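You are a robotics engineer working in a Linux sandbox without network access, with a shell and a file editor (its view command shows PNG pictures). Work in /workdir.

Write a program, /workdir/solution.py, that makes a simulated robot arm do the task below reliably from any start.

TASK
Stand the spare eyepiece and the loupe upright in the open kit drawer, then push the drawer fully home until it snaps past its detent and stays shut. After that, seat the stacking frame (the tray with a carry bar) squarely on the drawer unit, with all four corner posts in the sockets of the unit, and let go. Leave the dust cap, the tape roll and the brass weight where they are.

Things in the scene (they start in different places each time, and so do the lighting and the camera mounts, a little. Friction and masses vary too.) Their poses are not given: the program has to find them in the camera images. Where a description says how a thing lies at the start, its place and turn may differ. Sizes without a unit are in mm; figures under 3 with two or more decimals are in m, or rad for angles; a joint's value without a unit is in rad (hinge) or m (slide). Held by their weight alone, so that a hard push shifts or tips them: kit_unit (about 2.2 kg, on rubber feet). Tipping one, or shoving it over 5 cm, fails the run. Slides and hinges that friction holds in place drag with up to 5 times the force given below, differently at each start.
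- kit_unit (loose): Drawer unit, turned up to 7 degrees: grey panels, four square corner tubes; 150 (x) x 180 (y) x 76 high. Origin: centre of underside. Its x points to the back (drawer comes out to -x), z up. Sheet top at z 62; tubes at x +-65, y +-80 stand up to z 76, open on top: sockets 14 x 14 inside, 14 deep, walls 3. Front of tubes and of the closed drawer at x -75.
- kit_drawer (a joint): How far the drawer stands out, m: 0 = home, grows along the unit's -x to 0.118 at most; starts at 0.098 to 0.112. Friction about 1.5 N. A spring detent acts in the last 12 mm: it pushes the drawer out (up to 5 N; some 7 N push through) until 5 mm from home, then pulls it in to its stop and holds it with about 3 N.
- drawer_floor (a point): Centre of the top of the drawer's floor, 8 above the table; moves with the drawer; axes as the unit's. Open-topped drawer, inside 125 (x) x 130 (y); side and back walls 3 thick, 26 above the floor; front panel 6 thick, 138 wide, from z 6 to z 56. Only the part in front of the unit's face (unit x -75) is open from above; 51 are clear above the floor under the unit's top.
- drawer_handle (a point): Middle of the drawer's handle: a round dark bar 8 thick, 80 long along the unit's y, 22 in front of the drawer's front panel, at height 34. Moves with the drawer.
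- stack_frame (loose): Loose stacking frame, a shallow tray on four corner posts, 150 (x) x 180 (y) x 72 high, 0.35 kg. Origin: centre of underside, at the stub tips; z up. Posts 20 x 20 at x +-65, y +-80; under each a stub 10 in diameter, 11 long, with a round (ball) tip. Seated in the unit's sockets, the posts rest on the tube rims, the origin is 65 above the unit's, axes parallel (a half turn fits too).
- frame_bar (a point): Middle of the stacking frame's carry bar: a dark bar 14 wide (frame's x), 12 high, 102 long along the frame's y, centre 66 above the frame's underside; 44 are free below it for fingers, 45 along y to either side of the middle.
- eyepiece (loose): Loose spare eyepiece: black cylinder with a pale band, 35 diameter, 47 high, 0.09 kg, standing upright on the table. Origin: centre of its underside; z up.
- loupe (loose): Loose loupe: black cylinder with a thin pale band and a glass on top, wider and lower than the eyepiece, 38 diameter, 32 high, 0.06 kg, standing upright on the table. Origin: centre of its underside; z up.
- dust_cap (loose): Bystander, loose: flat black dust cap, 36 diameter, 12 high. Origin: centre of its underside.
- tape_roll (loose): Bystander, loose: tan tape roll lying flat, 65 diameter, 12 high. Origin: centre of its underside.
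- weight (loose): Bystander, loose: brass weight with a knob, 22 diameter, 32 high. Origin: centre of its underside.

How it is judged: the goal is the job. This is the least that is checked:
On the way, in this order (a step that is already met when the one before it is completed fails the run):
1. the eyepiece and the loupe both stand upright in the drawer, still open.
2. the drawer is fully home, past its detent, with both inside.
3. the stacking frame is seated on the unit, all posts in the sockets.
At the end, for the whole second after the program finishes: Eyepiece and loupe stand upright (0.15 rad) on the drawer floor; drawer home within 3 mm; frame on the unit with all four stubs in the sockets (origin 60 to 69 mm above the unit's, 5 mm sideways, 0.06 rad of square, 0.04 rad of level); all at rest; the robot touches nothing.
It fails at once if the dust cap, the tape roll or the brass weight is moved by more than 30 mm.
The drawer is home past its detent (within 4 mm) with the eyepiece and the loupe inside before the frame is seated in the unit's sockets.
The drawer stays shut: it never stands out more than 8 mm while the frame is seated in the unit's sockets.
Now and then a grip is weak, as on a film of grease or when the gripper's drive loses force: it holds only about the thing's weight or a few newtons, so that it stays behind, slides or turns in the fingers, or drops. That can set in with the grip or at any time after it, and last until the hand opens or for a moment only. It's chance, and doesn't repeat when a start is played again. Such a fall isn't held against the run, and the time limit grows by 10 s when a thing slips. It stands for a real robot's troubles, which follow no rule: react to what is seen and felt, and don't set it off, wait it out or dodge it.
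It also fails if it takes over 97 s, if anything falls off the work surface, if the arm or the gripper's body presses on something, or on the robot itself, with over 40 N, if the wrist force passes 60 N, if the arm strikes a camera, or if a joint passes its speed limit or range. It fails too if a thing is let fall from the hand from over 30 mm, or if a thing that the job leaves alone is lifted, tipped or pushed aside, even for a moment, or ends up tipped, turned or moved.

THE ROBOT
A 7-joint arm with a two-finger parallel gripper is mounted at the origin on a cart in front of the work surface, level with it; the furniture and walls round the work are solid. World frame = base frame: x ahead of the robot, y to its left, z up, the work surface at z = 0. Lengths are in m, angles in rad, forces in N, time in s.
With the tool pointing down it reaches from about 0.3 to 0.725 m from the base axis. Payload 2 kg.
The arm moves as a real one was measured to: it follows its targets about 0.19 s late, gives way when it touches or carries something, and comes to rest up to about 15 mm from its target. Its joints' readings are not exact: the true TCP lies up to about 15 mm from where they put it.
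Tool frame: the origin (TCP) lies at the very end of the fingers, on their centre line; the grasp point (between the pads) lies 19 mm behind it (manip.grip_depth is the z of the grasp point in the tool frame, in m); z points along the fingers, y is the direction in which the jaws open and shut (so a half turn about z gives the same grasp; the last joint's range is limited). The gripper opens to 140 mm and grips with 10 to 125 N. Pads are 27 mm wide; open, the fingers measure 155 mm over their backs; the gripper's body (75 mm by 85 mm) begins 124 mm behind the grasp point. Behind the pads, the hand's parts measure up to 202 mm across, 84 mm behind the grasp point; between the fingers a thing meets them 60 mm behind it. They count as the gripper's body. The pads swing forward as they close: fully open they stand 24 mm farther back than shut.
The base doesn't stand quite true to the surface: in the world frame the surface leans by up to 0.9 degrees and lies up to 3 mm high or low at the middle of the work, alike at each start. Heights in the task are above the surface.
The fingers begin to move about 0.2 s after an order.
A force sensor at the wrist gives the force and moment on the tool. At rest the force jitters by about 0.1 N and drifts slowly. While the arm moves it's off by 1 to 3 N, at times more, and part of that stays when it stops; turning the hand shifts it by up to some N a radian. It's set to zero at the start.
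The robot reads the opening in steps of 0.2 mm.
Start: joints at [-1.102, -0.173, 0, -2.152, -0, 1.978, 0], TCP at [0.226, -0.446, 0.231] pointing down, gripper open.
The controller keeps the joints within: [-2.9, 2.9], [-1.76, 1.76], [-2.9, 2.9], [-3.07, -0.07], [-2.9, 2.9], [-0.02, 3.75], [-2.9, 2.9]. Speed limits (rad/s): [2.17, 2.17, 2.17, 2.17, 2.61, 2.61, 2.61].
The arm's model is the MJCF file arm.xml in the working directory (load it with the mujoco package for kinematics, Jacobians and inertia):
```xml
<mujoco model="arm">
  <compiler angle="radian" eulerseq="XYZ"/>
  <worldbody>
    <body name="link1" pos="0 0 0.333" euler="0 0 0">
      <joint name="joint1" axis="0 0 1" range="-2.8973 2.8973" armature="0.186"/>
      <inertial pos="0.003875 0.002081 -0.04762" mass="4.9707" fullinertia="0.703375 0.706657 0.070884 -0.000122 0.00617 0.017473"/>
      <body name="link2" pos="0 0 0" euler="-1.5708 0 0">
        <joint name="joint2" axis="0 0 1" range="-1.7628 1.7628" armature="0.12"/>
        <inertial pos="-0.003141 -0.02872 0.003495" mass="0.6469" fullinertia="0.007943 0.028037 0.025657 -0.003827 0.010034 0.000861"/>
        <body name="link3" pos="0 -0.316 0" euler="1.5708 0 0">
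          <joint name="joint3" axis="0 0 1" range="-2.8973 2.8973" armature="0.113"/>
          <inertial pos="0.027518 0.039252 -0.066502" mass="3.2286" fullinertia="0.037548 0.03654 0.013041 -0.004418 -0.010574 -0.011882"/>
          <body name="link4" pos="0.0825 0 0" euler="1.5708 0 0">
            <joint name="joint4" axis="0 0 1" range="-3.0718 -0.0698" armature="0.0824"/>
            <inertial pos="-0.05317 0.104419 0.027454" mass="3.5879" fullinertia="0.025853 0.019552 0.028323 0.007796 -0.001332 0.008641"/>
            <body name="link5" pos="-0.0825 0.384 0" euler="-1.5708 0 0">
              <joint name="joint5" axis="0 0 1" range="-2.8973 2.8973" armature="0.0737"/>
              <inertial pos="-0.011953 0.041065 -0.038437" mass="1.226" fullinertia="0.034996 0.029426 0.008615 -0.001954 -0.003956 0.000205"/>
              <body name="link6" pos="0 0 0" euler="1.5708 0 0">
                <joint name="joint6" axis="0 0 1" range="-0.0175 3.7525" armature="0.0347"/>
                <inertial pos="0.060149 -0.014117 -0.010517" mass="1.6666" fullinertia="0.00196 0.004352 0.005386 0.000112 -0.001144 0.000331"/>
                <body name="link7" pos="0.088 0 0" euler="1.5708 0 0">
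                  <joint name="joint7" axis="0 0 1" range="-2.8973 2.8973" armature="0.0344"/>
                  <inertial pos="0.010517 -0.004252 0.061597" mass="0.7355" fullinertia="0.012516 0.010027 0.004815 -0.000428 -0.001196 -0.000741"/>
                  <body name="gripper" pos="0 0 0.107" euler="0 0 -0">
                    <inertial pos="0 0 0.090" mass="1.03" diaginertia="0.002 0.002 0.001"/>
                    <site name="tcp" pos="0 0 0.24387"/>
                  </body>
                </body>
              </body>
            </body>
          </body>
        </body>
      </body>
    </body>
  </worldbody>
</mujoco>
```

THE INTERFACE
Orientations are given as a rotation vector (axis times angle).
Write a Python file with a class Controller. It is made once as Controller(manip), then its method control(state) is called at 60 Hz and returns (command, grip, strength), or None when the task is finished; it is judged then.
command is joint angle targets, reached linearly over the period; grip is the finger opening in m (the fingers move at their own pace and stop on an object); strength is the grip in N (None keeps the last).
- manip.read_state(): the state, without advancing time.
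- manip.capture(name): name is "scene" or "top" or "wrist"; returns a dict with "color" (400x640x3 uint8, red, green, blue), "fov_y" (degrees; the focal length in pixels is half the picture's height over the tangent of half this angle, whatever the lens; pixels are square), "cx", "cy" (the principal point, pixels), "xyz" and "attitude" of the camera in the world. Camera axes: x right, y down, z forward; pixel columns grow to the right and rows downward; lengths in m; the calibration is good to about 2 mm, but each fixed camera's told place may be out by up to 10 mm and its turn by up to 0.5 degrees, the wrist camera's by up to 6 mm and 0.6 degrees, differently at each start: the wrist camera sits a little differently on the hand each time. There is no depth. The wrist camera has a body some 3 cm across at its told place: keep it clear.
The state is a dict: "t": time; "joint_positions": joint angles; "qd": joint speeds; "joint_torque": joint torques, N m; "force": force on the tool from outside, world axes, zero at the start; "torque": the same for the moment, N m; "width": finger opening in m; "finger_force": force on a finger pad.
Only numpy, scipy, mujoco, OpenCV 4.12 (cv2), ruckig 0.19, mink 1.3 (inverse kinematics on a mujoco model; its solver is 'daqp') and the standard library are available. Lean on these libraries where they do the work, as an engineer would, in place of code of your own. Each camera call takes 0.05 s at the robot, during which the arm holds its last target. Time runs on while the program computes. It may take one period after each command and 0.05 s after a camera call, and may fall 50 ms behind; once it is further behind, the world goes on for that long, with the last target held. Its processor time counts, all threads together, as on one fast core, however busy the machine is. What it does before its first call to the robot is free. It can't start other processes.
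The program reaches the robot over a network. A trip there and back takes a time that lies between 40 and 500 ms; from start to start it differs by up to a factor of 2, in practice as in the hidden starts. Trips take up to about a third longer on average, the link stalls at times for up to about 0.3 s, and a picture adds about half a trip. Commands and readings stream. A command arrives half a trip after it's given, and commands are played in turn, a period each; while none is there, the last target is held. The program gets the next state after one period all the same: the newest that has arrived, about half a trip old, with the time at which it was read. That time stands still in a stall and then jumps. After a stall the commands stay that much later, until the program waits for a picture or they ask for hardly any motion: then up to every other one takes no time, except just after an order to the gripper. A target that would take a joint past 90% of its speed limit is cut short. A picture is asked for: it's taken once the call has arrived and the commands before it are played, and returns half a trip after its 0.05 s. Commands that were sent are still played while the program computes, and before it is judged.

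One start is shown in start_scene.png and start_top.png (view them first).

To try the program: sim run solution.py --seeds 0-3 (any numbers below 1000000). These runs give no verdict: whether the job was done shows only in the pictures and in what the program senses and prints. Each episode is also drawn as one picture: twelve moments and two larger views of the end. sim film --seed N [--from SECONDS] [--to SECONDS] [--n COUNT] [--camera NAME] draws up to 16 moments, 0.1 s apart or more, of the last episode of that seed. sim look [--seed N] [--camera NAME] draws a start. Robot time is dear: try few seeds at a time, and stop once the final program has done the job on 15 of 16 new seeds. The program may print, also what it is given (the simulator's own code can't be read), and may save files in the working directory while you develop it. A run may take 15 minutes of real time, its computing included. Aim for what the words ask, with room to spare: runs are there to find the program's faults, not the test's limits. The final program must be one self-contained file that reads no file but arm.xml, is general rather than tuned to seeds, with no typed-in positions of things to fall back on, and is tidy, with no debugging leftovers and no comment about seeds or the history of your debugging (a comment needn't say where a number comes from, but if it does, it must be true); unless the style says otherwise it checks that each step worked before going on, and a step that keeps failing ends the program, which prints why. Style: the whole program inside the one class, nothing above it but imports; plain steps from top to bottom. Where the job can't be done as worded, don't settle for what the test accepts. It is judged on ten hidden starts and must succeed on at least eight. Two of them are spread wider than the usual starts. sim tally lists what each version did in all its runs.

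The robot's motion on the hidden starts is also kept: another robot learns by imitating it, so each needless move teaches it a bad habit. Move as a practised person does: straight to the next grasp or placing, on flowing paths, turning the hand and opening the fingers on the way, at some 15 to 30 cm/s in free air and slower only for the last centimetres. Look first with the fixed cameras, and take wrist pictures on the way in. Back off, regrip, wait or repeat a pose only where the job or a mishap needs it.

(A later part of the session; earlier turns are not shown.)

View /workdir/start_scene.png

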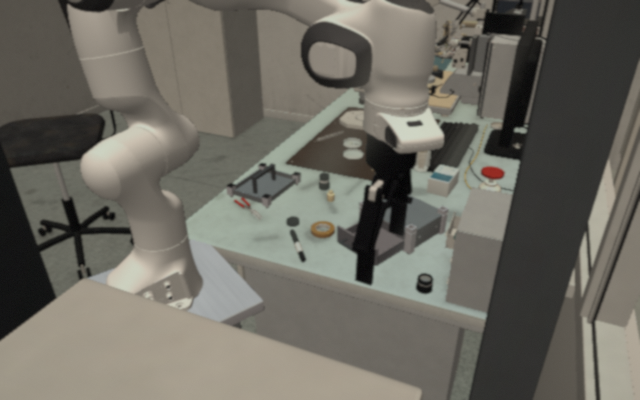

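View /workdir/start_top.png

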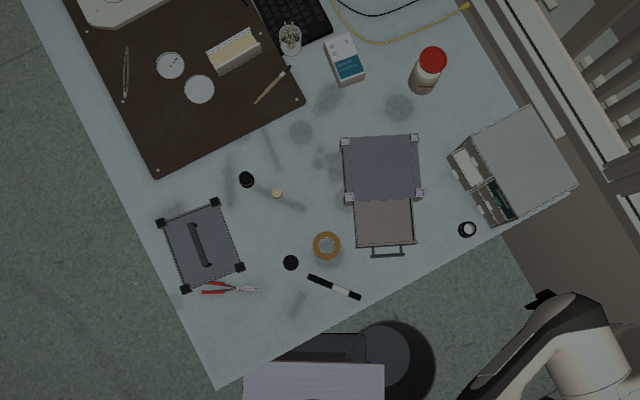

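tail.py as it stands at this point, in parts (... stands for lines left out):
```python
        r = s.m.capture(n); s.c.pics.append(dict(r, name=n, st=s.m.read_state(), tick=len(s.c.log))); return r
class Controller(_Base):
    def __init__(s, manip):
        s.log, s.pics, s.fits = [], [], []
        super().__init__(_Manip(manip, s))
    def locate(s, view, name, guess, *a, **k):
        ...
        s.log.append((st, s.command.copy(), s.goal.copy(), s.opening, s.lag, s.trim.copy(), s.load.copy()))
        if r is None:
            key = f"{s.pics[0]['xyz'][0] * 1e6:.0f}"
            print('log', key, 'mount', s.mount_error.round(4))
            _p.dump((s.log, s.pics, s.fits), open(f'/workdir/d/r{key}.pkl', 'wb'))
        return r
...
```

```bash
cd /workdir; cp solution.py v1.py; cat > solution.py <<'E'
from collections import deque
from itertools import product
from types import SimpleNamespace

import cv2
import mink
import mujoco
import numpy as np
import ruckig
from scipy.spatial.transform import Rotation


class Controller:
    """Stows two optics in the kit drawer, shuts it and seats the stacking frame on the unit.

    A hand pose is (x, y, z, yaw, lean), with lean about the line of the jaws. A thing's pose is
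    (x, y, z, roll, pitch, yaw, slide), where slide is how far the drawer stands out.
    The steps are generators that yield once per control period.
    """

    class Mishap(Exception):
        """Something went wrong that another try may put right."""

    RATE = 60
    FAST, BRISK, SLOW = 0.27, 0.16, 0.05
    TOP_SPEED = 0.85 * np.array([2.17] * 4 + [2.61] * 3)
    HAND_DOWN = np.diag([1.0, -1.0, -1.0])
    POSE_PARTS = ("x", "y", "z", "roll", "pitch", "yaw", "slide")

    # The arm acts as springs and dampers at its joints and flange, with dry friction and a bias torque.
    JOINT_SPRING, FLANGE_SPRING = np.diag([40, 30, 50, 25, 35, 25, 10]), np.diag([400] * 3 + [15] * 3)
    JOINT_DAMPER, FLANGE_DAMPER = np.diag([4, 6, 5, 5, 3, 2, 1]), np.diag([37] * 3 + [2] * 3)
    FRICTION = np.array([0.72, 0.45, 0.6, 0.85, 0.7, 0.55, 0.38])
    BIAS = np.array([0.13, -0.5, 0.05, 0.77, 0, 0.11, 0.02])
    GRAVITY_SHARE = np.array([0, 0.02, 0, 0, 0, 0, 0])

    # The outlines of the round things, as rings of (height, radius).
    ROUND = {"eyepiece": [(0, 0.0175), (0.018, 0.0175), (0.044, 0.015)],
             "loupe": [(0, 0.019), (0.012, 0.019), (0.029, 0.0175)],
             "dust cap": [(0, 0.018), (0.012, 0.018)]}

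    def __init__(self, manip):
        cv2.setNumThreads(1)
        self.manip = manip
        self.model = mujoco.MjModel.from_xml_path("arm.xml")
        self.model.joint("joint4").range[1] = -0.6  # keeps the elbow from locking straight
        self.data = mujoco.MjData(self.model)
        self.arm = mink.Configuration(self.model)
        self.reach_task = mink.FrameTask("tcp", "site", position_cost=1.0, orientation_cost=0.3)
        self.elbow_task = mink.PostureTask(self.model, cost=[0, 0, 0.05, 0, 0, 0, 0])
        self.elbow_task.set_target(np.zeros(7))
        self.limits = [mink.ConfigurationLimit(self.model, min_distance_from_limits=0.05)]

        self.state = manip.read_state()
        self.arm.update(self.state["joint_positions"])
        self.command = self.arm.q
        tcp, rot = self.hand()
        self.parked = self.pose(tcp, np.arctan2(rot[1, 0], rot[0, 0]))
        self.goal, self.velocity = self.parked.copy(), np.zeros(5)
        self.opening, self.strength = self.state["width"], 40
        self.planned = deque([self.solve_joints()] * self.RATE, maxlen=self.RATE)
        self.forces = deque(maxlen=4)
        self.lag = 12.0
        self.drag, self.trim, self.load = np.zeros(7), np.zeros(7), np.zeros(3)
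        self.touching = False

        self.held_width = self.grip_height = 0.0
        self.things, self.top_error = {}, np.zeros(3)
        self.top = self.latest = self.mount = self.mount_error = None
        self.steps = self.job()

    def control(self, state):
        self.state, before = state, self.goal
        self.forces.append(np.linalg.norm(state["force"]))
        try:
            next(self.steps)
        except StopIteration:
            return None
        except RuntimeError as why:
            print(f"Stopped: {why}.")
            return None
        self.velocity = (self.goal - before) * self.RATE
        return self.joint_command(), self.opening, self.strength

    # ------------------------------------------------------------------ the job

    def job(self):
        self.survey()
        self.calibrate_wrist_camera()
        first, second = sorted(("eyepiece", "loupe"), key=lambda name: self.things[name][1])
        yield from self.attempt(f"stow the {first}", self.stow, first, second)
        yield from self.attempt(f"stow the {second}", self.stow, second, first)
        if not self.still_stands(first):
            yield from self.attempt(f"stow the {first} again", self.stow, first, second)
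        yield from self.attempt("shut the drawer", self.shut_drawer)
        yield from self.attempt("seat the frame", self.stack_frame)
        print("Done: both optics stand in the shut drawer and the frame is seated.")

    def attempt(self, what, step, *args):
        """Run a step until it works; a step that keeps failing ends the job."""
        for _ in range(5):
            try:
                return (yield from step(*args))
            except self.Mishap as mishap:
                print(f"Trying to {what}, at {self.state['t']:.1f} s: {mishap}.")
                self.touching, self.load = False, np.zeros(3)
        raise RuntimeError(f"could not {what}")

    def survey(self):
        """Find the unit, the frame and the round things in the top picture."""
        view = self.top = self.view(self.manip.capture("top"))
        self.things["unit"] = self.find_from_top(view, "unit", self.options(yaw=np.arange(-0.24, 0.25, 0.06), slide=[0.105]))
        self.things["frame"] = self.find_from_top(view, "frame", self.options(yaw=np.arange(0, np.pi, 0.09)))
        discs = []
        for guess in self.search(view, "dust cap", self.parts(x=0.52), 0.45, self.options(), count=6, peaks=6):
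            fits = {name: self.fit(view, name, guess, self.parts(x=0.02, y=0.02)) for name in self.ROUND}
            if max(score for _, score in fits.values()) > 0.55:
                discs.append(fits)
        if len(discs) < 2:
            raise RuntimeError("the optics are not in the top picture")
        discs.sort(key=lambda fits: self.glass(view, fits["loupe"][0]))
        self.things["loupe"] = discs.pop()["loupe"][0]
        discs = sorted(discs, key=lambda fits: -max(fits["eyepiece"][1], fits["dust cap"][1]))[:2]
        discs.sort(key=lambda fits: -self.band(view, fits["dust cap"][0]) - 0.2 * (fits["eyepiece"][1] - fits["dust cap"][1]))
        for name, fits in zip(("eyepiece", "dust cap"), discs):
            self.things[name] = fits[name][0]

    def calibrate_wrist_camera(self):
        """The fingertips show how far the wrist camera sits from its told place."""
        view = self.view(self.manip.capture("wrist"))
        tcp, rot = self.hand()
        upright = rot @ self.HAND_DOWN
        self.mount = view.xyz, view.rot = (view.xyz - tcp) @ upright, upright.T @ view.rot
        expected = self.parts(z=self.swing(self.state["width"]), slide=self.state["width"])
        pads, score = self.locate(view, "pads", expected, 0.012, self.parts(x=0.005, y=0.005, z=0.005, yaw=0.01),
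                                  self.options(z=(-0.004, 0, 0.004)))
        self.mount_error = (pads - expected)[:3] * (score > 0.3)

    # ------------------------------------------------------------------ the optics

    def stow(self, name, other):
        if not self.held_width:
            yield from self.find_optic(name)
            if self.lies(name):
                yield from self.stand_up(name)
                yield from self.find_optic(name)
            if self.lies(name):
                raise self.Mishap("it fell over again")
            if self.in_drawer(name):
                return
            yield from self.pick_optic(name, 0.01, self.goal[3])
        yield from self.place_optic(name, other)
        yield from self.find_optic(name)
        if self.lies(name) or not self.in_drawer(name):
            raise self.Mishap("it does not stand in the drawer")

    def find_optic(self, name):
        """Go over the place where the optic should be and see it from there; if it has strayed, follow it."""
        for _ in range(3):
            guess = self.things[name]
            if self.in_drawer(name):
                yield from self.travel(self.pose(guess[:3] + [0, 0, 0.11], self.goal[3]), max(self.opening, 0.058))
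            else:
                yield from self.travel(self.pose(guess[:3] + [0, 0, 0.13], self.grasp_yaw(guess)), 0.09)
            view = self.look()
            thing, score = self.locate(view, name, guess, 0.05, self.parts(x=0.02, y=0.02, z=0.008), self.options(), peaks=2)
            if name == "eyepiece" and not self.top_error.any() or name == "eyepiece" and not self.things[name][2] - self.top_error[2]:
                cap_score = self.fit(view, "dust cap", thing, self.parts(x=0.02, y=0.02, z=0.008))[1]
                if cap_score > score + 0.1 and "dust cap" in self.things:
                    self.things[name], self.things["dust cap"] = self.things["dust cap"], guess
                    continue
            if score < 0.62 or not self.plausible(view, name, thing):
                thing = self.hunt(view, name, guess, 0.2)
            if thing is None:
                yield from self.travel(self.parked, 0.09)
                thing = self.hunt(self.look_from_top(), name, self.parts(x=0.52, z=self.top_error[2]), 0.45)
            if thing is None:
                break
            self.record(name, thing)
            if np.linalg.norm(thing[:2] - self.goal[:2]) < 0.06:
                return
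        raise RuntimeError(f"the {name} is not to be found")

    def pick_optic(self, name, tip_height, yaw):
        """Grip the optic from above, with the fingertips this far above what it rests on."""
        thing, radius = self.things[name], self.ROUND[name][0][1]
        point = self.place(thing, [0, 0, 0.022]) - [0, 0, radius] if self.lies(name) else thing[:3]
        grip = self.pose(point + [0, 0, tip_height], yaw)
        self.opening = 2 * radius + (0.014 if self.in_drawer(name) else 0.026)
        yield from self.move((self.above(grip, 0.07), self.BRISK), (grip, 0.12), then_opening=0)
        yield from self.take(name, 2 * radius)
        self.grip_height = self.hand()[0][2] - point[2]

    def place_optic(self, name, other):
        yaw = self.nearest_yaw(self.things["unit"][5] + np.pi / 2, self.things["unit"])
        yield from self.carry(name, self.pose(self.slot(other) + [0, 0, self.grip_height + 0.078], yaw))
        self.find_unit(self.look(), 0.04, self.options(z=np.arange(-0.008, 0.013, 0.004)))
        down = self.pose(self.slot(other) + [0, 0, self.grip_height - 0.001], yaw)
        yield from self.carry(name, self.above(down, 0.008), (down, self.SLOW), then_opening=0.058)
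        yield from self.release()
        self.things[name] = np.r_[self.slot(other), self.things["unit"][3:6], 0]

    def slot(self, other):
        """A free standing place in the drawer, in the middle of the part that is open from above."""
        unit, y = self.things["unit"], -0.031
        if self.in_drawer(other):
            taken = self.local(unit, self.things[other][:3])[1]
            y = -np.copysign(np.clip(0.06 - abs(taken), 0.031, 0.041), taken)
        return self.place(unit, [-0.072 - unit[6] / 2, y, 0.008])

    def stand_up(self, name):
        """Lay a fallen optic across the arm's reach in a clear place, grip it aslant and turn it upright."""
        thing, radius = self.things[name], self.ROUND[name][0][1]
        yield from self.pick_optic(name, radius - 0.008, self.nearest_yaw(thing[5], thing))
        lean = np.copysign(np.pi / 4, np.cos(self.goal[3] - thing[5]))
        place = self.clear_place()
        yaw = self.nearest_yaw(np.pi / 2, place)
        down = self.pose(place + [0, 0, self.grip_height], yaw)
        yield from self.carry(name, self.above(down, 0.09))
        yield from self.carry(name, self.above(down, 0.01), (down, self.SLOW), then_opening=2 * radius + 0.016)
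        yield from self.release()

        def aslant(height, lean):
            tip = Rotation.from_euler("ZY", [yaw, lean]).apply([0, 0, -0.004])
            return self.pose(place + [0, 0, height] + tip, yaw, lean)

        yield from self.move((aslant(radius, lean), self.BRISK), then_opening=0)
        yield from self.take(name, 2 * radius)
        yield from self.carry(name, aslant(0.036, 0), (aslant(0.034, -lean), self.BRISK), (aslant(0.022, -lean), self.SLOW),
                              then_opening=0.07)
        yield from self.release()
        self.things[name] = np.r_[place, 0, 0, 0, 0]

    def lies(self, name):
        return self.things[name][4] > 1

    def in_drawer(self, name):
        unit = self.things["unit"]
        x, y, z = self.local(unit, self.things[name][:3])
        return -0.069 - unit[6] < x < -0.06 and abs(y) < 0.065 and z < 0.04

    def still_stands(self, name):
        return self.locate(self.latest, name, self.things[name], 0.015, self.parts(x=0.01, y=0.01, z=0.003), self.options())[1] > 0.5

    # ------------------------------------------------------------------ the drawer

    def shut_drawer(self):
        unit = self.things["unit"]
        yaw = self.nearest_yaw(unit[5] + np.pi / 2, unit)

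        def at_handle(slide, height=0.02):
            """The back of the closed fingers meets the handle when the drawer stands out this far."""
            return self.pose(self.place(unit, [-0.1085 - slide, 0, height]), yaw)

        self.opening = 0
        yield from self.move((at_handle(unit[6] + 0.016, 0.1), self.FAST), (at_handle(unit[6] + 0.016), self.BRISK))
        yield from self.push(at_handle, self.turn(unit)[:, 0])
        yield from self.move((at_handle(0.016), self.BRISK), (at_handle(0.016, 0.13), self.FAST))
        self.things["unit"] = np.r_[unit[:6], 0]
        self.find_unit(self.look(), 0.04, self.options(slide=(0, 0.005, 0.011, 0.02, 0.03)))
        if self.things["unit"][6] > 0.002:
            raise self.Mishap(f"it stands out {1000 * self.things['unit'][6]:.0f} mm")

    def push(self, at_handle, axis):
        """Push through the detent in one go and stop at home: slow or hard pushing shoves the whole unit."""
        home, rest, friction = at_handle(0)[:3], self.state["force"], 0.0

        def strokes():
            yield from self.move((at_handle(-0.003), 0.1))
            yield from self.wait(self.lag / self.RATE)
            yield from self.move((at_handle(-0.035), 0.04))

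        self.touching = True
        for _ in strokes():
            force = (rest - self.state["force"]) @ axis
            to_go = (home - self.goal[:3]) @ axis
            if to_go > 0.015:
                friction += 0.12 * (np.clip(force, 0, 7.5) - friction)
            self.load = axis * (0.9 * friction + 4 * (0.004 < to_go < 0.015))
            if (home - self.hand()[0]) @ axis < 0.0015 or min(self.forces) > 18:
                break
            yield
        self.touching, self.load = False, np.zeros(3)

    # ------------------------------------------------------------------ the frame

    def stack_frame(self):
        if not self.held_width:
            yield from self.find_frame()
            if self.frame_is_seated():
                return
            yield from self.pick_frame()
        yield from self.seat_frame()
        yield from self.find_frame()
        if not self.frame_is_seated():
            raise self.Mishap("it does not sit in the sockets")

    def find_frame(self):
        """Go over the place where the frame should be and see it from there; if it has strayed, follow it."""
        spread = self.parts(x=0.02, y=0.02, z=0.01, roll=0.02, pitch=0.02, yaw=0.05)
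        levels = self.top_error[2] + np.array([0, 0.03, 0.065])
        for _ in range(3):
            guess = self.things["frame"]
            yield from self.travel(self.pose(guess[:3] + [0, 0, 0.135], self.frame_yaw()), 0.06)
            view = self.look()
            frame, score = self.locate(view, "frame", guess, 0.04, spread, self.options(z=np.arange(-0.012, 0.013, 0.004)))
            if score < 0.48:
                fallen = self.options(z=levels - guess[2], yaw=np.arange(-0.4, 0.41, 0.1), roll=(-0.4, 0, 0.4), pitch=(-0.4, 0, 0.4))
                frame, score = self.locate(view, "frame", guess, 0.12, 4 * spread, fallen, count=16)
                frame, score = self.locate(view, "frame", frame, 0.01, 2 * spread, self.options(z=np.arange(-0.012, 0.013, 0.004)))
            if score < 0.4:
                yield from self.travel(self.parked, 0.06)
                fallen = self.options(z=levels, yaw=np.arange(0, np.pi, 0.09))
                self.things["frame"] = self.find_from_top(self.look_from_top(), "frame", fallen)
                continue
            self.things["frame"] = frame
            if np.linalg.norm(frame[:2] - self.goal[:2]) < 0.06:
                return
        raise RuntimeError("the frame is not to be found")

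    def frame_yaw(self):
        """The grip on the bar that lies on the way to the hand's turn for seating."""
        frame = self.things["frame"]
        return self.nearest_yaw(frame[5] + np.pi / 2, frame, (self.goal[3] + self.things["unit"][5] + np.pi / 2) / 2)

    def pick_frame(self):
        frame = self.things["frame"]
        yaw = self.nearest_yaw(frame[5] + np.pi / 2, frame)
        lean = self.lean_of(self.turn(frame)[:, 2], yaw)
        grip = self.pose(self.place(frame, [0, 0, 0.044]), yaw, lean)
        self.opening, self.strength = 0.045, 60
        yield from self.move((self.above(grip, 0.05), self.BRISK), (grip, 0.12), then_opening=0)
        yield from self.take("frame", 0.014)
        self.grip_height = 0.044 + self.hand()[0][2] - grip[2]

    def seat_frame(self):
        unit = self.things["unit"]
        self.load = np.array([0, 0, 3.4])

        # Just short of the unit, one picture shows both the leading posts and their sockets.
        yield from self.carry("frame", self.pose(self.place(unit, [0, 0.036, 0.1 + self.grip_height]), unit[5] + np.pi / 2))
        view = self.look()
        hand = view.hand
        guess = np.r_[hand[:3] - [0, 0, self.grip_height], 0, 0, hand[3] - np.pi / 2, 0]
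        spread = self.parts(x=0.005, y=0.01, z=0.005, roll=0.02, pitch=0.015, yaw=0.02)
        frame, score = self.locate(view, "frame", guess, 0.012, spread, self.options(z=(-0.004, 0, 0.004)))
        if score < 0.48:
            slipped = self.options(z=np.arange(-0.02, 0.005, 0.004), roll=np.arange(-0.3, 0.31, 0.1))
            frame, score = self.locate(view, "frame", guess, 0.03, 2 * spread, slipped, count=16)
        self.check_grip("frame")
        if score < 0.3:
            raise self.Mishap("it cannot be seen in the hand")
        self.mask(view, self.place(frame, list(product((-0.077, 0.077), (-0.092, 0.092), (0.011, 0.042)))))
        self.find_unit(view, 0.015, self.options(), trust=0.2)

        unit = self.things["unit"]
        yaw, lean = hand[3] + unit[5] - frame[5], -self.lean_of(self.turn(frame)[:, 2], hand[3])
        swivel = Rotation.from_euler("ZY", [yaw, lean]) * Rotation.from_euler("Z", -hand[3])
        seated = self.pose(self.place(unit, [0, 0, 0.072]) - [0, 0, 0.007] + swivel.apply(hand[:3] - frame[:3]), yaw, lean)
        yield from self.carry("frame", self.above(seated, 0.018))
        for _ in self.wait(0.6):
            if np.linalg.norm(self.hand()[0][:2] - seated[:2]) < 0.0015:
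                break
            yield
        self.touching = True
        for _ in self.carry("frame", self.goal, (self.above(seated, -0.003), self.SLOW)):
            self.load[2] = np.interp(self.goal[2] - seated[2], (-0.003, 0.006), (0, 3.4))
            yield
        for _ in self.wait(1.0):
            if self.hand()[0][2] < seated[2] + 0.004:
                break
            yield
        else:
            raise self.Mishap("the stubs did not enter the sockets")
        self.opening = 0.06
        yield from self.release()
        self.things["frame"] = unit + self.parts(z=0.065)

    def frame_is_seated(self):
        unit, frame = self.things["unit"], self.things["frame"]
        x, y, z = self.local(unit, frame[:3])
        tilt = np.linalg.norm(self.turn(frame)[:, 2] - self.turn(unit)[:, 2])
        return np.hypot(x, y) < 0.006 and abs(z - 0.065) < 0.005 and abs(np.sin(frame[5] - unit[5])) < 0.05 and tilt < 0.05

    # ------------------------------------------------------------------ choosing poses

    @staticmethod
    def pose(point, yaw, lean=0.0):
        return np.r_[point, yaw, lean]

    @staticmethod
    def above(pose, height):
        return pose + [0, 0, height, 0, 0]

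    @staticmethod
    def lean_of(up, yaw):
        """The hand's lean that matches a thing's up direction; nothing if it is about level."""
        lean = np.arctan2(up[0] * np.cos(yaw) + up[1] * np.sin(yaw), up[2])
        return lean * (abs(lean) > 0.06)

    @staticmethod
    def in_range(yaw, place):
        return abs(np.arctan2(place[1], place[0]) - yaw) < 2.65

    def nearest_yaw(self, yaw, place, to=None):
        """Of the half turns of yaw that the last joint reaches at a place, the nearest (to the hand's, by default)."""
        turns = [turn for turn in yaw + np.pi * np.arange(-4, 5) if self.in_range(turn, place)]
        return min(turns, key=lambda turn: abs(turn - (self.goal[3] if to is None else to)))

    def grasp_yaw(self, thing):
        """The hand's turn for the drawer, unless another keeps it much clearer of what stands round the thing."""
        if thing[4] > 1:
            return self.nearest_yaw(thing[5], thing)
        clutter = self.clutter(thing)
        fingers = list(product(np.arange(-0.018, 0.019, 0.004), np.arange(0.028, 0.05, 0.003), [0.03]))
        knuckles = list(product(np.arange(-0.03, 0.031, 0.005), np.arange(0.05, 0.1, 0.005), [0.1]))
        easy = self.nearest_yaw(self.things["unit"][5] + np.pi / 2, thing)

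        def cost(yaw):
            near, far = (max(clutter(self.place(np.r_[thing[:3], 0, 0, turn, 0], part)).mean() for turn in (yaw, yaw + np.pi))
                         for part in (fingers, knuckles))
            return 2 * near + 2 * max(far - 0.25, 0) + 0.15 * abs(yaw - easy)

        return min((yaw for yaw in easy + np.arange(-1.5, 1.6, 0.15) if self.in_range(yaw, thing)), key=cost)

    def clear_place(self):
        """The place on the table with most room for the hand to lean to the left and right."""
        clutter = self.clutter()
        room = np.array(list(product(np.arange(-0.06, 0.061, 0.005), np.arange(-0.12, 0.121, 0.005), [0])))
        weights = np.exp(-np.hypot(room[:, 0] / 0.03, room[:, 1] / 0.04))
        places = np.array(list(product(np.arange(0.37, 0.6, 0.01), np.arange(-0.04, 0.2, 0.01), [self.top_error[2]])))
        return min(places, key=lambda place: clutter(place + room) @ weights)

    def clutter(self, thing=None):
        """A function of world points: 1 where the top picture shows something other than bare table or this thing."""
        view = SimpleNamespace(**vars(self.top))
        view.xyz = view.xyz + self.top_error
        edges = cv2.magnitude(cv2.Sobel(view.grey, cv2.CV_32F, 1, 0), cv2.Sobel(view.grey, cv2.CV_32F, 0, 1)) > 0.5
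        view.clear = 1 - cv2.dilate(edges.astype(np.float32), np.ones((2, 2)))
        unit, frame = self.things["unit"], self.things["frame"]
        self.mask(view, self.place(unit, list(product((-0.075, 0.075), (-0.09, 0.09), (0, 0.076)))))
        self.mask(view, self.place(unit, list(product((-0.075 - unit[6], 0), (-0.069, 0.069), (0, 0.056)))))
        self.mask(view, self.place(frame, list(product((-0.075, 0.075), (-0.09, 0.09), (0, 0.042)))))
        if thing is not None:
            self.mask(view, self.place(thing, np.vstack([self.ring(0, 0.025), self.ring(0.04, 0.024)])), 1)
        return lambda points: 1 - self.sample(view.clear, self.project(view, points)[None])[0]

    # ------------------------------------------------------------------ moving

    def move(self, *legs, then_opening=None):
        """Run through (pose, speed) legs; each begins as the last one slows, which rounds the corners.

        Any speed left from an interrupted move fades out meanwhile. The fingers, which start late,
        get their order just before the end.
        """
        origin, coast, fade = self.goal, self.velocity, 0.3
        last, parts, begin, end = origin + coast * fade / 2, [], 0.0, 0.0
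        for pose, speed in legs:
            span, last = pose - last, pose
            length = max(np.linalg.norm(span[:3]), abs(span[3]) * speed / 1.4, abs(span[4]) * speed / 0.7, 1e-6)
            request, profile = ruckig.InputParameter(1), ruckig.Trajectory(1)
            request.target_position = [length]
            request.max_velocity, request.max_acceleration, request.max_jerk = [speed], [0.9], [6.0]
            ruckig.Ruckig(1).calculate(request, profile)
            begin = end - min(0.36, profile.duration / 2, (end - begin) / 2)
            end = begin + profile.duration
            parts.append((begin, profile, span / length))
        for t in np.arange(1, np.ceil(max(end, fade) * self.RATE) + 1) / self.RATE:
            u = min(t / fade, 1)
            self.goal = origin + coast * fade * (u - u ** 3 + u ** 4 / 2) + sum(
                way * profile.at_time(np.clip(t - start, 0, profile.duration))[0][0] for start, profile, way in parts)
            if then_opening is not None and t > end - 0.12:
                self.opening = then_opening
            if min(self.forces) > 25 and legs[-1][0][2] < origin[2]:
                self.opening = self.opening or (0 if self.held_width else self.state["width"])
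                raise self.Mishap("the hand ran into something")
            yield

    def route(self, pose):
        """Legs to a pose that rise before they go sideways, and go sideways before they sink."""
        if np.linalg.norm(pose[:2] - self.goal[:2]) < 0.012 and abs(pose[4] - self.goal[4]) < 0.1:
            return [(pose, self.FAST if pose[2] > self.goal[2] else self.BRISK)]
        if pose[2] > self.goal[2] + 0.03:
            return [(self.above(self.goal, pose[2] - self.goal[2]), self.FAST), (pose, self.FAST)]
        if self.held_width and pose[2] < self.goal[2] - 0.03:
            return [(self.above(pose, self.goal[2] - pose[2] - 0.01), self.BRISK), (pose, self.BRISK)]
        return [(pose, self.FAST)]

    def travel(self, pose, opening):
        """Take the empty hand to a pose, setting the fingers on the way once they are clear of things."""
        for _ in self.move(*self.route(pose)):
            if self.goal[2] > min(pose[2] - 0.01, self.top_error[2] + 0.07):
                self.opening = opening
            yield

    def carry(self, name, pose, *legs, then_opening=None):
        """Move with a thing in the hand, watching that it stays there."""
        for _ in self.move(*self.route(pose), *legs, then_opening=then_opening):
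            self.check_grip(name)
            yield

    def check_grip(self, name):
        if self.state["width"] > 0.5 * self.held_width:
            return
        self.held_width = 0.0
        x, y, _ = self.hand()[0]
        self.things[name] = np.r_[x, y, 0, 0, 0, self.goal[3] - np.pi / 2, 0]
        self.things[name][2] = self.support(self.things[name])
        raise self.Mishap("it slipped from the fingers")

    def take(self, name, width):
        self.opening, self.held_width = 0, width
        for _ in self.wait(2.0):
            self.check_grip(name)
            if self.state["width"] < width + 0.003 and self.state["finger_force"] > 0.5:
                return
            yield
        self.opening, self.held_width = width + 0.03, 0.0
        yield from self.wait(0.5)
        raise self.Mishap("the fingers did not close on it")

    def release(self):
        for _ in self.wait(2.0):
            if self.state["width"] > self.held_width + 0.002:
                self.held_width, self.touching = 0.0, False
                return
            yield
        raise RuntimeError("the fingers do not open")

    def wait(self, seconds):
        for _ in range(round(seconds * self.RATE)):
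            yield

    def hand(self):
        """Position and rotation of the TCP by the joint readings."""
        self.data.qpos[:] = self.state["joint_positions"]
        mujoco.mj_kinematics(self.model, self.data)
        return self.data.site("tcp").xpos.copy(), self.data.site("tcp").xmat.reshape(3, 3).copy()

    def solve_joints(self):
        rot = Rotation.from_euler("ZY", self.goal[3:]).as_matrix() @ self.HAND_DOWN
        self.reach_task.set_target(mink.SE3.from_rotation_and_translation(mink.SO3.from_matrix(rot), self.goal[:3]))
        for _ in range(2):
            step = mink.solve_ik(self.arm, [self.reach_task, self.elbow_task], 1.0, "daqp", 1e-6, limits=self.limits)
            self.arm.integrate_inplace(step, 1.0)
        return self.arm.q

    def joint_command(self):
        """Joint targets that lead the plan by just the stretch the arm's springs need to follow it."""
        q, past = self.solve_joints(), self.planned
        past.append(q)
        speed = (q - past[-2]) * self.RATE
        acceleration = np.clip((q - 2 * past[-2] + past[-3]) * self.RATE ** 2, -6, 6)

        # The readings belong to an earlier part of the plan; how much earlier is tracked as the arm moves.
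        back = int(self.lag)
        stride = past[-back] - past[-back - 1]
        error = past[-back] - (self.lag - back) * stride - self.state["joint_positions"]
        behind = error @ stride / (stride @ stride + 1e-5)
        error = (error - behind * stride) * (not self.touching)
        self.lag = np.clip(self.lag + 0.15 * behind * (not self.touching), 2, self.RATE - 2)

        model, data = self.model, self.arm.data
        flange, tip, inertia, gravity = np.zeros((6, 7)), np.zeros((3, 7)), np.zeros(7), np.zeros(7)
        mujoco.mj_jacBody(model, data, flange[:3], flange[3:], model.body("gripper").id)
        mujoco.mj_jacSite(model, data, tip, None, model.site("tcp").id)
        mujoco.mj_crb(model, data)
        mujoco.mj_mulM(model, data, inertia, acceleration)
        mujoco.mj_rne(model, data, 0, gravity)
        spring = self.JOINT_SPRING + flange.T @ self.FLANGE_SPRING @ flange
        damper = self.JOINT_DAMPER + flange.T @ self.FLANGE_DAMPER @ flange

        # Friction is met the way a joint should move or, when it should stand, towards where it should be.
        way = np.clip(speed / 0.01 + np.clip(error / 0.0015, -1, 1), -1, 1)
        loss = self.GRAVITY_SHARE * gravity
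        self.drag += 0.3 * ((self.FRICTION + 0.95 * abs(loss)) * way + self.BIAS + loss + tip.T @ self.load - self.drag)
        self.trim = np.clip(self.trim + spring @ np.clip(error, -0.01, 0.01) * 1.0 / self.RATE, -0.5, 0.5)
        torque = inertia + damper @ speed + self.drag + self.trim
        change = np.clip(q + np.linalg.solve(spring, torque), *model.jnt_range.T) - self.command
        self.command = self.command + change / max(1, np.max(abs(change) * self.RATE / self.TOP_SPEED))
        return self.command

    # ------------------------------------------------------------------ seeing

    @staticmethod
    def view(shot):
        grey = cv2.cvtColor(shot["color"], cv2.COLOR_RGB2GRAY).astype(np.float32)
        grey = cv2.GaussianBlur(grey / np.float32(np.percentile(grey[::4, ::4], 85)), (0, 0), 0.6)
        return SimpleNamespace(
            grey=grey, clear=np.ones_like(grey), xyz=np.array(shot["xyz"]),
            rot=Rotation.from_rotvec(shot["attitude"]).as_matrix(), centre=np.array([shot["cx"], shot["cy"]]),
            focal=grey.shape[0] / 2 / np.tan(np.radians(shot["fov_y"] / 2)))

    def capture(self, camera):
        """A picture; by the time it is back, the arm has caught up with the plan."""
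        view = self.view(self.manip.capture(camera))
        self.state = self.manip.read_state()
        self.planned.extend([self.arm.q] * self.RATE)
        return view

    def look_from_top(self):
        view = self.capture("top")
        view.xyz += self.top_error
        return view

    def look(self):
        """A wrist picture, with the hand's pose at that moment and the fingers masked out."""
        view = self.latest = self.capture("wrist")
        upright = view.rot @ self.mount[1].T
        tcp = view.xyz - upright @ self.mount[0]
        view.hand = self.pose(tcp, np.arctan2(upright[1, 0], upright[0, 0]))
        view.xyz -= upright @ self.mount_error
        half = self.state["width"] / 2
        pad = list(product((-0.015, 0.015), (half - 0.001, half + 0.009), (-0.001, 0.07)))
        links = [(x, y, z) for x in (-0.019, 0.02) for y, z in ((half, 0.066), (half + 0.04, 0.08), (0.01, 0.17), (0.065, 0.15))]
        for part, side in product((pad, links), (-1, 1)):
            self.mask(view, tcp + (np.array(part) * [1, side, 1] + [0, 0, self.swing(2 * half)]) @ upright.T)
        return view

    @staticmethod
    def swing(width):
        """How far the fingertips stand behind the TCP."""
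        return 0.024 * (width / 0.14) ** 2.4

    def record(self, name, pose):
        """The first thing seen close up tells the top camera's error, which is much the same for all things."""
        if not self.top_error.any():
            self.top_error = pose[:3] - self.things[name][:3]
            for thing in self.things.values():
                thing[:3] += self.top_error
        self.things[name] = pose

    def find_from_top(self, view, name, options):
        spread = self.parts(x=0.02, y=0.02, yaw=0.1, slide=0.01 * (name == "unit"))
        pose, score = self.locate(view, name, self.parts(x=0.52), 0.45, spread, options, peaks=2)
        if score < 0.3:
            raise RuntimeError(f"the {name} is not in the top picture")
        return pose

    def find_unit(self, view, radius, options, trust=1.0):
        """Update the unit's pose; trust is how much this view may change its height, tilt and slide."""
        spread = self.parts(x=0.02, y=0.02, yaw=0.05) + trust * self.parts(z=0.01, roll=0.02, pitch=0.02, slide=0.005)
        unit, score = self.locate(view, "unit", self.things["unit"], radius, spread, options)
        if score < 0.3:
            raise self.Mishap("the drawer unit cannot be made out")
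        self.things["unit"] = unit

    def support(self, pose):
        """The height of whatever a thing at this place would rest on."""
        unit = self.things["unit"]
        x, y, _ = self.local(unit, np.r_[pose[:2], unit[2]])
        if abs(x) < 0.075 and abs(y) < 0.09:
            return self.place(unit, [x, y, 0.062])[2]
        if -0.075 - unit[6] < x < 0 and abs(y) < 0.068:
            return self.place(unit, [x, y, 0.008])[2]
        return self.top_error[2]

    def hunt(self, view, name, guess, radius):
        """Look far and wide for an optic that has fallen, standing or lying; None if it is not seen."""
        girth, fits = self.ROUND[name][0][1], []
        for level, lying in product({self.top_error[2], self.things["unit"][2] + 0.062}, (0, 1)):
            start = self.parts(x=guess[0], y=guess[1], z=level + lying * girth, pitch=lying * np.pi / 2)
            options = self.options(yaw=np.arange(0, 2 * np.pi, np.pi / 8) if lying else [0])
            for pose in self.search(view, name, start, radius, options, count=16 if lying else 5, peaks=3 if lying else 5):
                middle = self.place(pose, [0, 0, 0.02])
                rise = self.support(middle) - level
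                if abs(rise) < 0.02:
                    pose[2] += rise
                    fits.append(self.fit(view, name, pose, self.parts(x=0.02, y=0.02, z=0.003, yaw=0.3 * lying)))
        fits = [(pose, score) for pose, score in fits if score > 0.5 and self.plausible(view, name, pose)]
        return max(fits, key=lambda fit: fit[1], default=[None])[0]

    def plausible(self, view, name, pose):
        """Whether a match is this optic, rather than one of the other round things."""
        middle = self.place(pose, [0, 0, 0.02])
        if any(np.linalg.norm(middle[:2] - self.things[other][:2]) < 0.025 for other in self.ROUND.keys() & self.things.keys() - {name}):
            return False
        return pose[4] > 1 or (self.glass(view, pose) > 0.15) == (name == "loupe")

    def glass(self, view, pose):
        """How much brighter the middle of a round thing's top is than its rim."""
        rim, middle = (self.sample(view.grey, self.project(view, self.place(pose, self.ring(0.03, radius)))[None]).mean()
                       for radius in (0.015, 0.005))
        return middle - rim

    def band(self, view, pose):
        """How much pale shows inside a black disc."""
        rings = np.vstack([self.ring(0.006, radius) for radius in np.linspace(0.005, 0.0133, 8)])
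        greys = self.sample(view.grey, self.project(view, self.place(pose, rings))[None])
        return np.percentile(greys, 97) - np.median(greys)

    # ------------------------------------------------------------------ fitting edge models to pictures

    def locate(self, view, name, guess, radius, spread, options, count=8, peaks=1):
        """The best fitting pose near a guess, and its score."""
        fits = [self.fit(view, name, pose, spread) for pose in self.search(view, name, guess, radius, options, count, peaks)]
        return max(fits, key=lambda fit: fit[1], default=(guess, 0.0))

    def search(self, view, name, guess, radius, options, count, peaks):
        """Rough poses: slide the edges of each option of the guess over the picture and keep the best matches."""
        pixels_per_metre = view.focal / np.linalg.norm(guess[:3] - view.xyz)
        scale = 1 if name in (*self.ROUND, "pads") else 1 / 2
        gx, gy = (cv2.Sobel(view.grey, cv2.CV_32F, *order, scale=1 / 8) * view.clear for order in ((1, 0), (0, 1)))
        size = cv2.magnitude(gx, gy) + 1e-6
        gain = 1 / (size + 0.04)
        field = cv2.merge([gx * gain, gy * gain, (gx * gx - gy * gy) * gain / size, 2 * gx * gy * gain / size])
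        scale = min(scale, 1 / np.ceil(radius * pixels_per_metre / (200 if name in self.ROUND else 100) + 1e-9))
        field = cv2.GaussianBlur(cv2.resize(field, None, fx=scale, fy=scale, interpolation=cv2.INTER_AREA), (0, 0), 0.8)
        r, hits = int(radius * pixels_per_metre * scale), []
        for pose in guess + options:
            points, _, shade, pixels, normals = self.trace(view, name, pose)
            if len(pixels) < 10:
                continue
            cells = ((pixels + 0.5) * scale).astype(int)
            low, high = cells.min(0), cells.max(0) + 1
            nx, ny = normals.T
            template = np.zeros((*(high - low)[::-1], 4), np.float32)
            np.add.at(template, tuple((cells - low).T[::-1]),
                      np.c_[shade * nx, shade * ny, (shade == 0) * (nx * nx - ny * ny), (shade == 0) * 2 * nx * ny])
            window = cv2.warpAffine(field, np.c_[np.eye(2), r - low], tuple(high - low + 2 * r), flags=cv2.INTER_NEAREST)
            match = cv2.matchTemplate(window, template, cv2.TM_CCORR) / len(cells)
            v, u = np.nonzero(match == cv2.dilate(match, np.ones((5, 5))))
            middle, level = pixels.mean(0), self.place(pose, points)[:, 2].mean()
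            for k in np.argsort(-match[v, u])[:peaks]:
                moved = middle + np.array([u[k] - r, v[k] - r]) / scale
                shift = self.back_project(view, moved, level) - self.back_project(view, middle, level)
                hits.append((match[v[k], u[k]], pose + np.r_[shift, 0, 0, 0, 0]))
        return [pose for _, pose in sorted(hits, key=lambda hit: -hit[0])[:count]]

    def fit(self, view, name, guess, spread):
        """Pull a thing's edges onto the picture's; spread is how far each part of the pose may be out.

        Returns the pose and a score from 0 to 1 for how well the edges then agree.
        """
        pose, free = guess.copy(), np.flatnonzero(spread)
        for reach in (5, 3, 2, 1.5):
            points, slides, shade, pixels, normals = self.trace(view, name, pose)
            if len(points) < 12:
                return pose, 0.0
            offsets = np.arange(-reach - 0.5, reach + 0.51, 0.25)
            profile = self.sample(view.grey, pixels[:, None] + offsets[:, None] * normals[:, None])
            slope, offsets = profile[:, 4:] - profile[:, :-4], offsets[2:-2]
            slope = np.where(shade[:, None] == 0, abs(slope), slope * shade[:, None]).clip(1e-6)
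            peaks = (slope >= np.roll(slope, 1, 1)) & (slope >= np.roll(slope, -1, 1)) & (abs(offsets) < reach)
            merit = peaks * slope / (slope + 0.04) * np.exp(-0.5 * (offsets / reach) ** 2)
            crest = np.exp(-0.5 * ((offsets - offsets[merit.argmax(1), None]) / 0.6) ** 2) * slope ** 2
            gaps, weight = crest @ offsets / crest.sum(1), merit.max(1)
            nudged = [self.project(view, self.place(pose + nudge, points, slides)) for nudge in 1e-5 * np.eye(7)[free]]
            jacobian = ((np.array(nudged) - pixels) * normals).sum(2).T / 1e-5
            step = np.zeros(len(free))
            for tolerance in (reach, reach / 2, reach / 3):
                weighted = jacobian.T * weight / (1 + ((gaps - jacobian @ step) / tolerance) ** 2) ** 2
                step = np.linalg.solve(weighted @ jacobian + np.diag(spread[free] ** -2),
                                       weighted @ gaps + (guess - pose)[free] / spread[free] ** 2)
            pose[free] += step
        return pose, np.mean(weight * np.exp(-0.5 * ((gaps - jacobian @ step) / 0.6) ** 2))

    def trace(self, view, name, pose):
        """Points along a thing's unmasked edges, with their pixels and the edges' normals in the picture."""
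        rows = np.array(self.edges(view, name, pose))
        spans = rows[:, 3:6] - rows[:, :3]
        spacing = 2.5 * np.linalg.norm(view.xyz - pose[:3]) / view.focal
        counts = np.minimum(np.ceil(np.linalg.norm(spans, axis=1) / spacing), 25).astype(int)
        k = np.repeat(np.arange(len(rows)), counts)
        points = rows[k, :3] + spans[k] * np.hstack([(np.arange(n) + 0.5) / n for n in counts])[:, None]
        shade, slides = rows[k, 6], rows[k, 7]
        pixels = self.project(view, self.place(pose, points, slides))
        along = self.project(view, self.place(pose, points + 0.01 * spans[k], slides)) - pixels
        normals = along[:, ::-1] * [-1, 1] / np.linalg.norm(along, axis=1, keepdims=True)
        seen = self.sample(view.clear, pixels[None])[0] > 0.99
        return points[seen], slides[seen], shade[seen], pixels[seen], normals[seen]

    def edges(self, view, name, pose):
        """Rows of (start, end, shade, slides): shade is 1 if darker on the left, -1 if lighter, 0 if either."""
        corners = list(product((-0.065, 0.065), (-0.08, 0.08)))
        if name == "unit":
            rows = [(-0.075, 0.068, 0.062, -0.075, -0.068, 0.062, 0, 0), (0.075, -0.068, 0.062, 0.075, 0.068, 0.062, 1, 0)]
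            rows += [(s * 0.053, s * 0.086, 0.062, -s * 0.053, s * 0.086, 0.062, 1, 0) for s in (-1, 1)]
            for x, y in corners:
                rows += self.rectangle(x, y, 0.01, 0.01, 0.076, -1) + self.rectangle(x, y, 0.007, 0.007, 0.076, 1)
            panel = self.rectangle(-0.072, 0, 0.003, 0.069, 0.056, 0, slides=1)
            handle = self.rectangle(-0.097, 0, 0.004, 0.04, 0.034, 1, slides=1)[1::2]
            return rows + handle + (panel if pose[6] > 0.04 else [])
        if name == "frame":
            rows = self.rectangle(0, 0, 0.007, 0.051, 0.07, 1)
            for x, y in corners:
                rows += self.rectangle(x, y, 0.01, 0.01, 0.042, 1)
            for s in (-1, 1):
                rows += [(s * 0.069, -s * 0.068, 0.032, s * 0.069, s * 0.068, 0.032, 1, 0),
                         (s * 0.053, s * 0.084, 0.032, -s * 0.053, s * 0.084, 0.032, 1, 0)]
            return rows
        if name == "pads":  # their slide is the finger opening
            pad = np.array(list(product((-0.0135, 0.0135), (pose[6] / 2, pose[6] / 2 + 0.0075), (0, 0.045))))
            return [row for s in (-1, 1) for row in self.outline(view, pose, pad * [1, s, 1]) if min(row[2], row[5]) == 0]
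        return self.outline(view, pose, np.vstack([self.ring(*ring) for ring in self.ROUND[name]]))

    def outline(self, view, pose, points):
        pixels = self.project(view, self.place(pose, points)).astype(np.float32)
        hull = cv2.convexHull(pixels, clockwise=True, returnPoints=False).ravel()
        return [(*points[hull[k - 1]], *points[hull[k]], 1, 0) for k in range(len(hull))]

    @staticmethod
    def rectangle(x, y, half_x, half_y, z, shade, slides=0):
        corners = [(x + i * half_x, y + j * half_y, z) for i, j in ((1, -1), (1, 1), (-1, 1), (-1, -1))]
        return [(*corners[k - 1], *corners[k], shade, slides) for k in range(4)]

    @staticmethod
    def ring(height, radius):
        angles = np.linspace(0, 2 * np.pi, 24, endpoint=False)
        return np.c_[radius * np.cos(angles), radius * np.sin(angles), np.full(24, height)]

    # ------------------------------------------------------------------ geometry

    def parts(self, **values):
        """A thing's pose, or a change or spread of one, from its named parts."""
        return np.array([values.get(part, 0) for part in self.POSE_PARTS], float)

    def options(self, **values):
        """All combinations of the listed changes to a thing's pose."""
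        return np.array(list(product(*(values.get(part, [0]) for part in self.POSE_PARTS))), float)

    @staticmethod
    def turn(pose):
        return Rotation.from_euler("xyz", pose[3:6]).as_matrix()

    def place(self, pose, points, slides=0):
        """A thing's own points in the world; those marked as sliding move with the drawer."""
        return (points - np.multiply.outer(slides, [pose[6], 0, 0])) @ self.turn(pose).T + pose[:3]

    def local(self, pose, point):
        return (point - pose[:3]) @ self.turn(pose)

    @staticmethod
    def project(view, points):
        local = (points - view.xyz) @ view.rot
        return view.centre + view.focal * local[..., :2] / local[..., 2:]

    @staticmethod
    def back_project(view, pixel, height):
        ray = view.rot @ np.r_[(pixel - view.centre) / view.focal, 1]
        return view.xyz + ray * (height - view.xyz[2]) / ray[2]

    @staticmethod
    def sample(image, pixels):
        return cv2.remap(image, pixels.astype(np.float32), None, cv2.INTER_LINEAR)

    def mask(self, view, points, clear=0):
        cv2.fillConvexPoly(view.clear, cv2.convexHull(self.project(view, points).astype(np.int32)), clear)
E
python - <<'E'
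s=open('/workdir/solution.py').read()
old=s[s.index('            if name == "eyepiece" and not self.top_error.any()'):s.index('            if score < 0.62 or')]
new='''            if name == "eyepiece" and self.cap_in_doubt:
                self.cap_in_doubt = False
                if self.fit(view, "dust cap", thing, spread)[1] > score + 0.1:
                    self.things[name], self.things["dust cap"] = self.things["dust cap"], guess
                    continue
'''
s=s.replace(old,new).replace("thing, score = self.locate(view, name, guess, 0.05, self.parts(x=0.02, y=0.02, z=0.008), self.options(), peaks=2)","thing, score = self.locate(view, name, guess, 0.05, spread, self.options(), peaks=2)")
s=s.replace('''follow it."""
        for _ in range(3):
            guess = self.things[name]''','''follow it."""
        spread = self.parts(x=0.02, y=0.02, z=0.008)
        for _ in range(4):
            guess = self.things[name]''')
s=s.replace('''            self.things[name] = fits[name][0]
''','''            self.things[name] = fits[name][0]
        self.cap_in_doubt = "dust cap" in self.things
''').replace("        self.things, self.top_error = {}, np.zeros(3)\n","        self.things, self.top_error, self.cap_in_doubt = {}, np.zeros(3), False\n")
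open('/workdir/solution.py','w').write(s)
t=open('/workdir/tail.py').read()
t=t.replace("        return r\n    def control","        s.notes.append(f'{name[:4]}{r[1]:.2f}')\n        return r\n    def frame_is_seated(s):\n        u, f = s.things['unit'], s.things['frame']; r = super().frame_is_seated()\n        if abs(f[1] - u[1]) < .1: print('frame rel', s.local(u, f[:3]), (f - u)[3:6], r)\n        return r\n    def find_unit(s, *a, **k):\n        super().find_unit(*a, **k); s.units.append(s.things['unit'].copy())\n    def control")
t=t.replace("s.log, s.pics, s.fits = [], [], []","s.log, s.pics, s.fits, s.notes, s.units = [], [], [], [], []")
t=t.replace("print('log', key, 'mount', s.mount_error.round(4))","print('log', key, 'mount', s.mount_error, 'top', s.top_error); print(*s.notes); print('unit', s.units[:1], 'moves', *[(1000 * (b - a))[[0, 1, 2, 5, 6]].round(1) for a, b in zip(s.units, s.units[1:])])\n            for n in ('eyepiece', 'loupe'): print(n, (1000 * s.local(s.things['unit'], s.things[n][:3])).round(), end=' ')\n            print('weak ticks', sum(0 < l[0]['finger_force'] < 15 and .008 < l[0]['width'] for l in s.log))")
open('/workdir/tail.py','w').write(t)
E
cat > t.py <<'E'
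from show import *
from types import SimpleNamespace
keys=(337185,341906,339860,314692,320813,336883,314820)
base=load(337185)[1][0]
tops=[load(k)[1][0] for k in keys]+[dict(base,color=cv2.imread(f'pics/look_{i}.png')[...,::-1].copy()) for i in [2]+list(range(11,25))]
ims=[]
for p in tops:
    c=Controller(SimpleNamespace(read_state=lambda:base['st'],capture=lambda n:p));t=time.process_time();c.survey();t=time.process_time()-t
    im=cv2.convertScaleAbs(p['color'][...,::-1],alpha=1.5);v=c.top
    for n,x in c.things.items():
        for q in c.trace(v,n,x)[3]: im[int(round(q[1])),int(round(q[0]))]={'eyepiece':(0,0,255),'loupe':(255,0,0)}.get(n,(0,255,0))
    ys=[]
    for n in('eyepiece','loupe'):
        x=c.things[n];y=c.grasp_yaw(x);ys.append(y-c.things['unit'][5]+np.pi/2)
        a,b=c.project(v,c.place(np.r_[x[:3],0,0,y,0],[[0,.09,0],[0,-.09,0]])).astype(int);cv2.line(im,a,b,(0,0,255) if n=='eyepiece' else (255,0,0))
    cv2.drawMarker(im,c.project(v,c.clear_place()).astype(int),(255,0,255),0,10)
    print(round(t,2),np.round(ys,2));ims.append(im[60:330,130:530])
ims=ims[:20]
cv2.imwrite('m.png',np.vstack([np.hstack(ims[i:i+4]) for i in range(0,20,4)]))
E
python t.py
```

View /workdir/m.png

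```text
0.5 [-0.  -0.3]
0.5 [0.15 0.45]
0.53 [-0.    1.35]
0.49 [-0. -0.]
0.51 [ 0.15 -0.  ]
0.54 [-0.   -0.15]
0.53 [-0. -0.]
0.52 [-0.  -0.3]
0.52 [ 0.45 -0.15]
0.53 [-0. -0.]
0.53 [-0.3 -0. ]
0.51 [0.3  0.15]
0.51 [-0. -0.]
0.51 [-0. -0.]
0.52 [-0. -0.]
0.52 [ 0.3  -0.15]
0.54 [-0.3  -0.75]
0.55 [-0.45 -0.3 ]
0.52 [-0.    0.45]
0.51 [-0.15 -0.  ]
0.51 [ 0.3 -0. ]
0.52 [-0.  -0.6]
```

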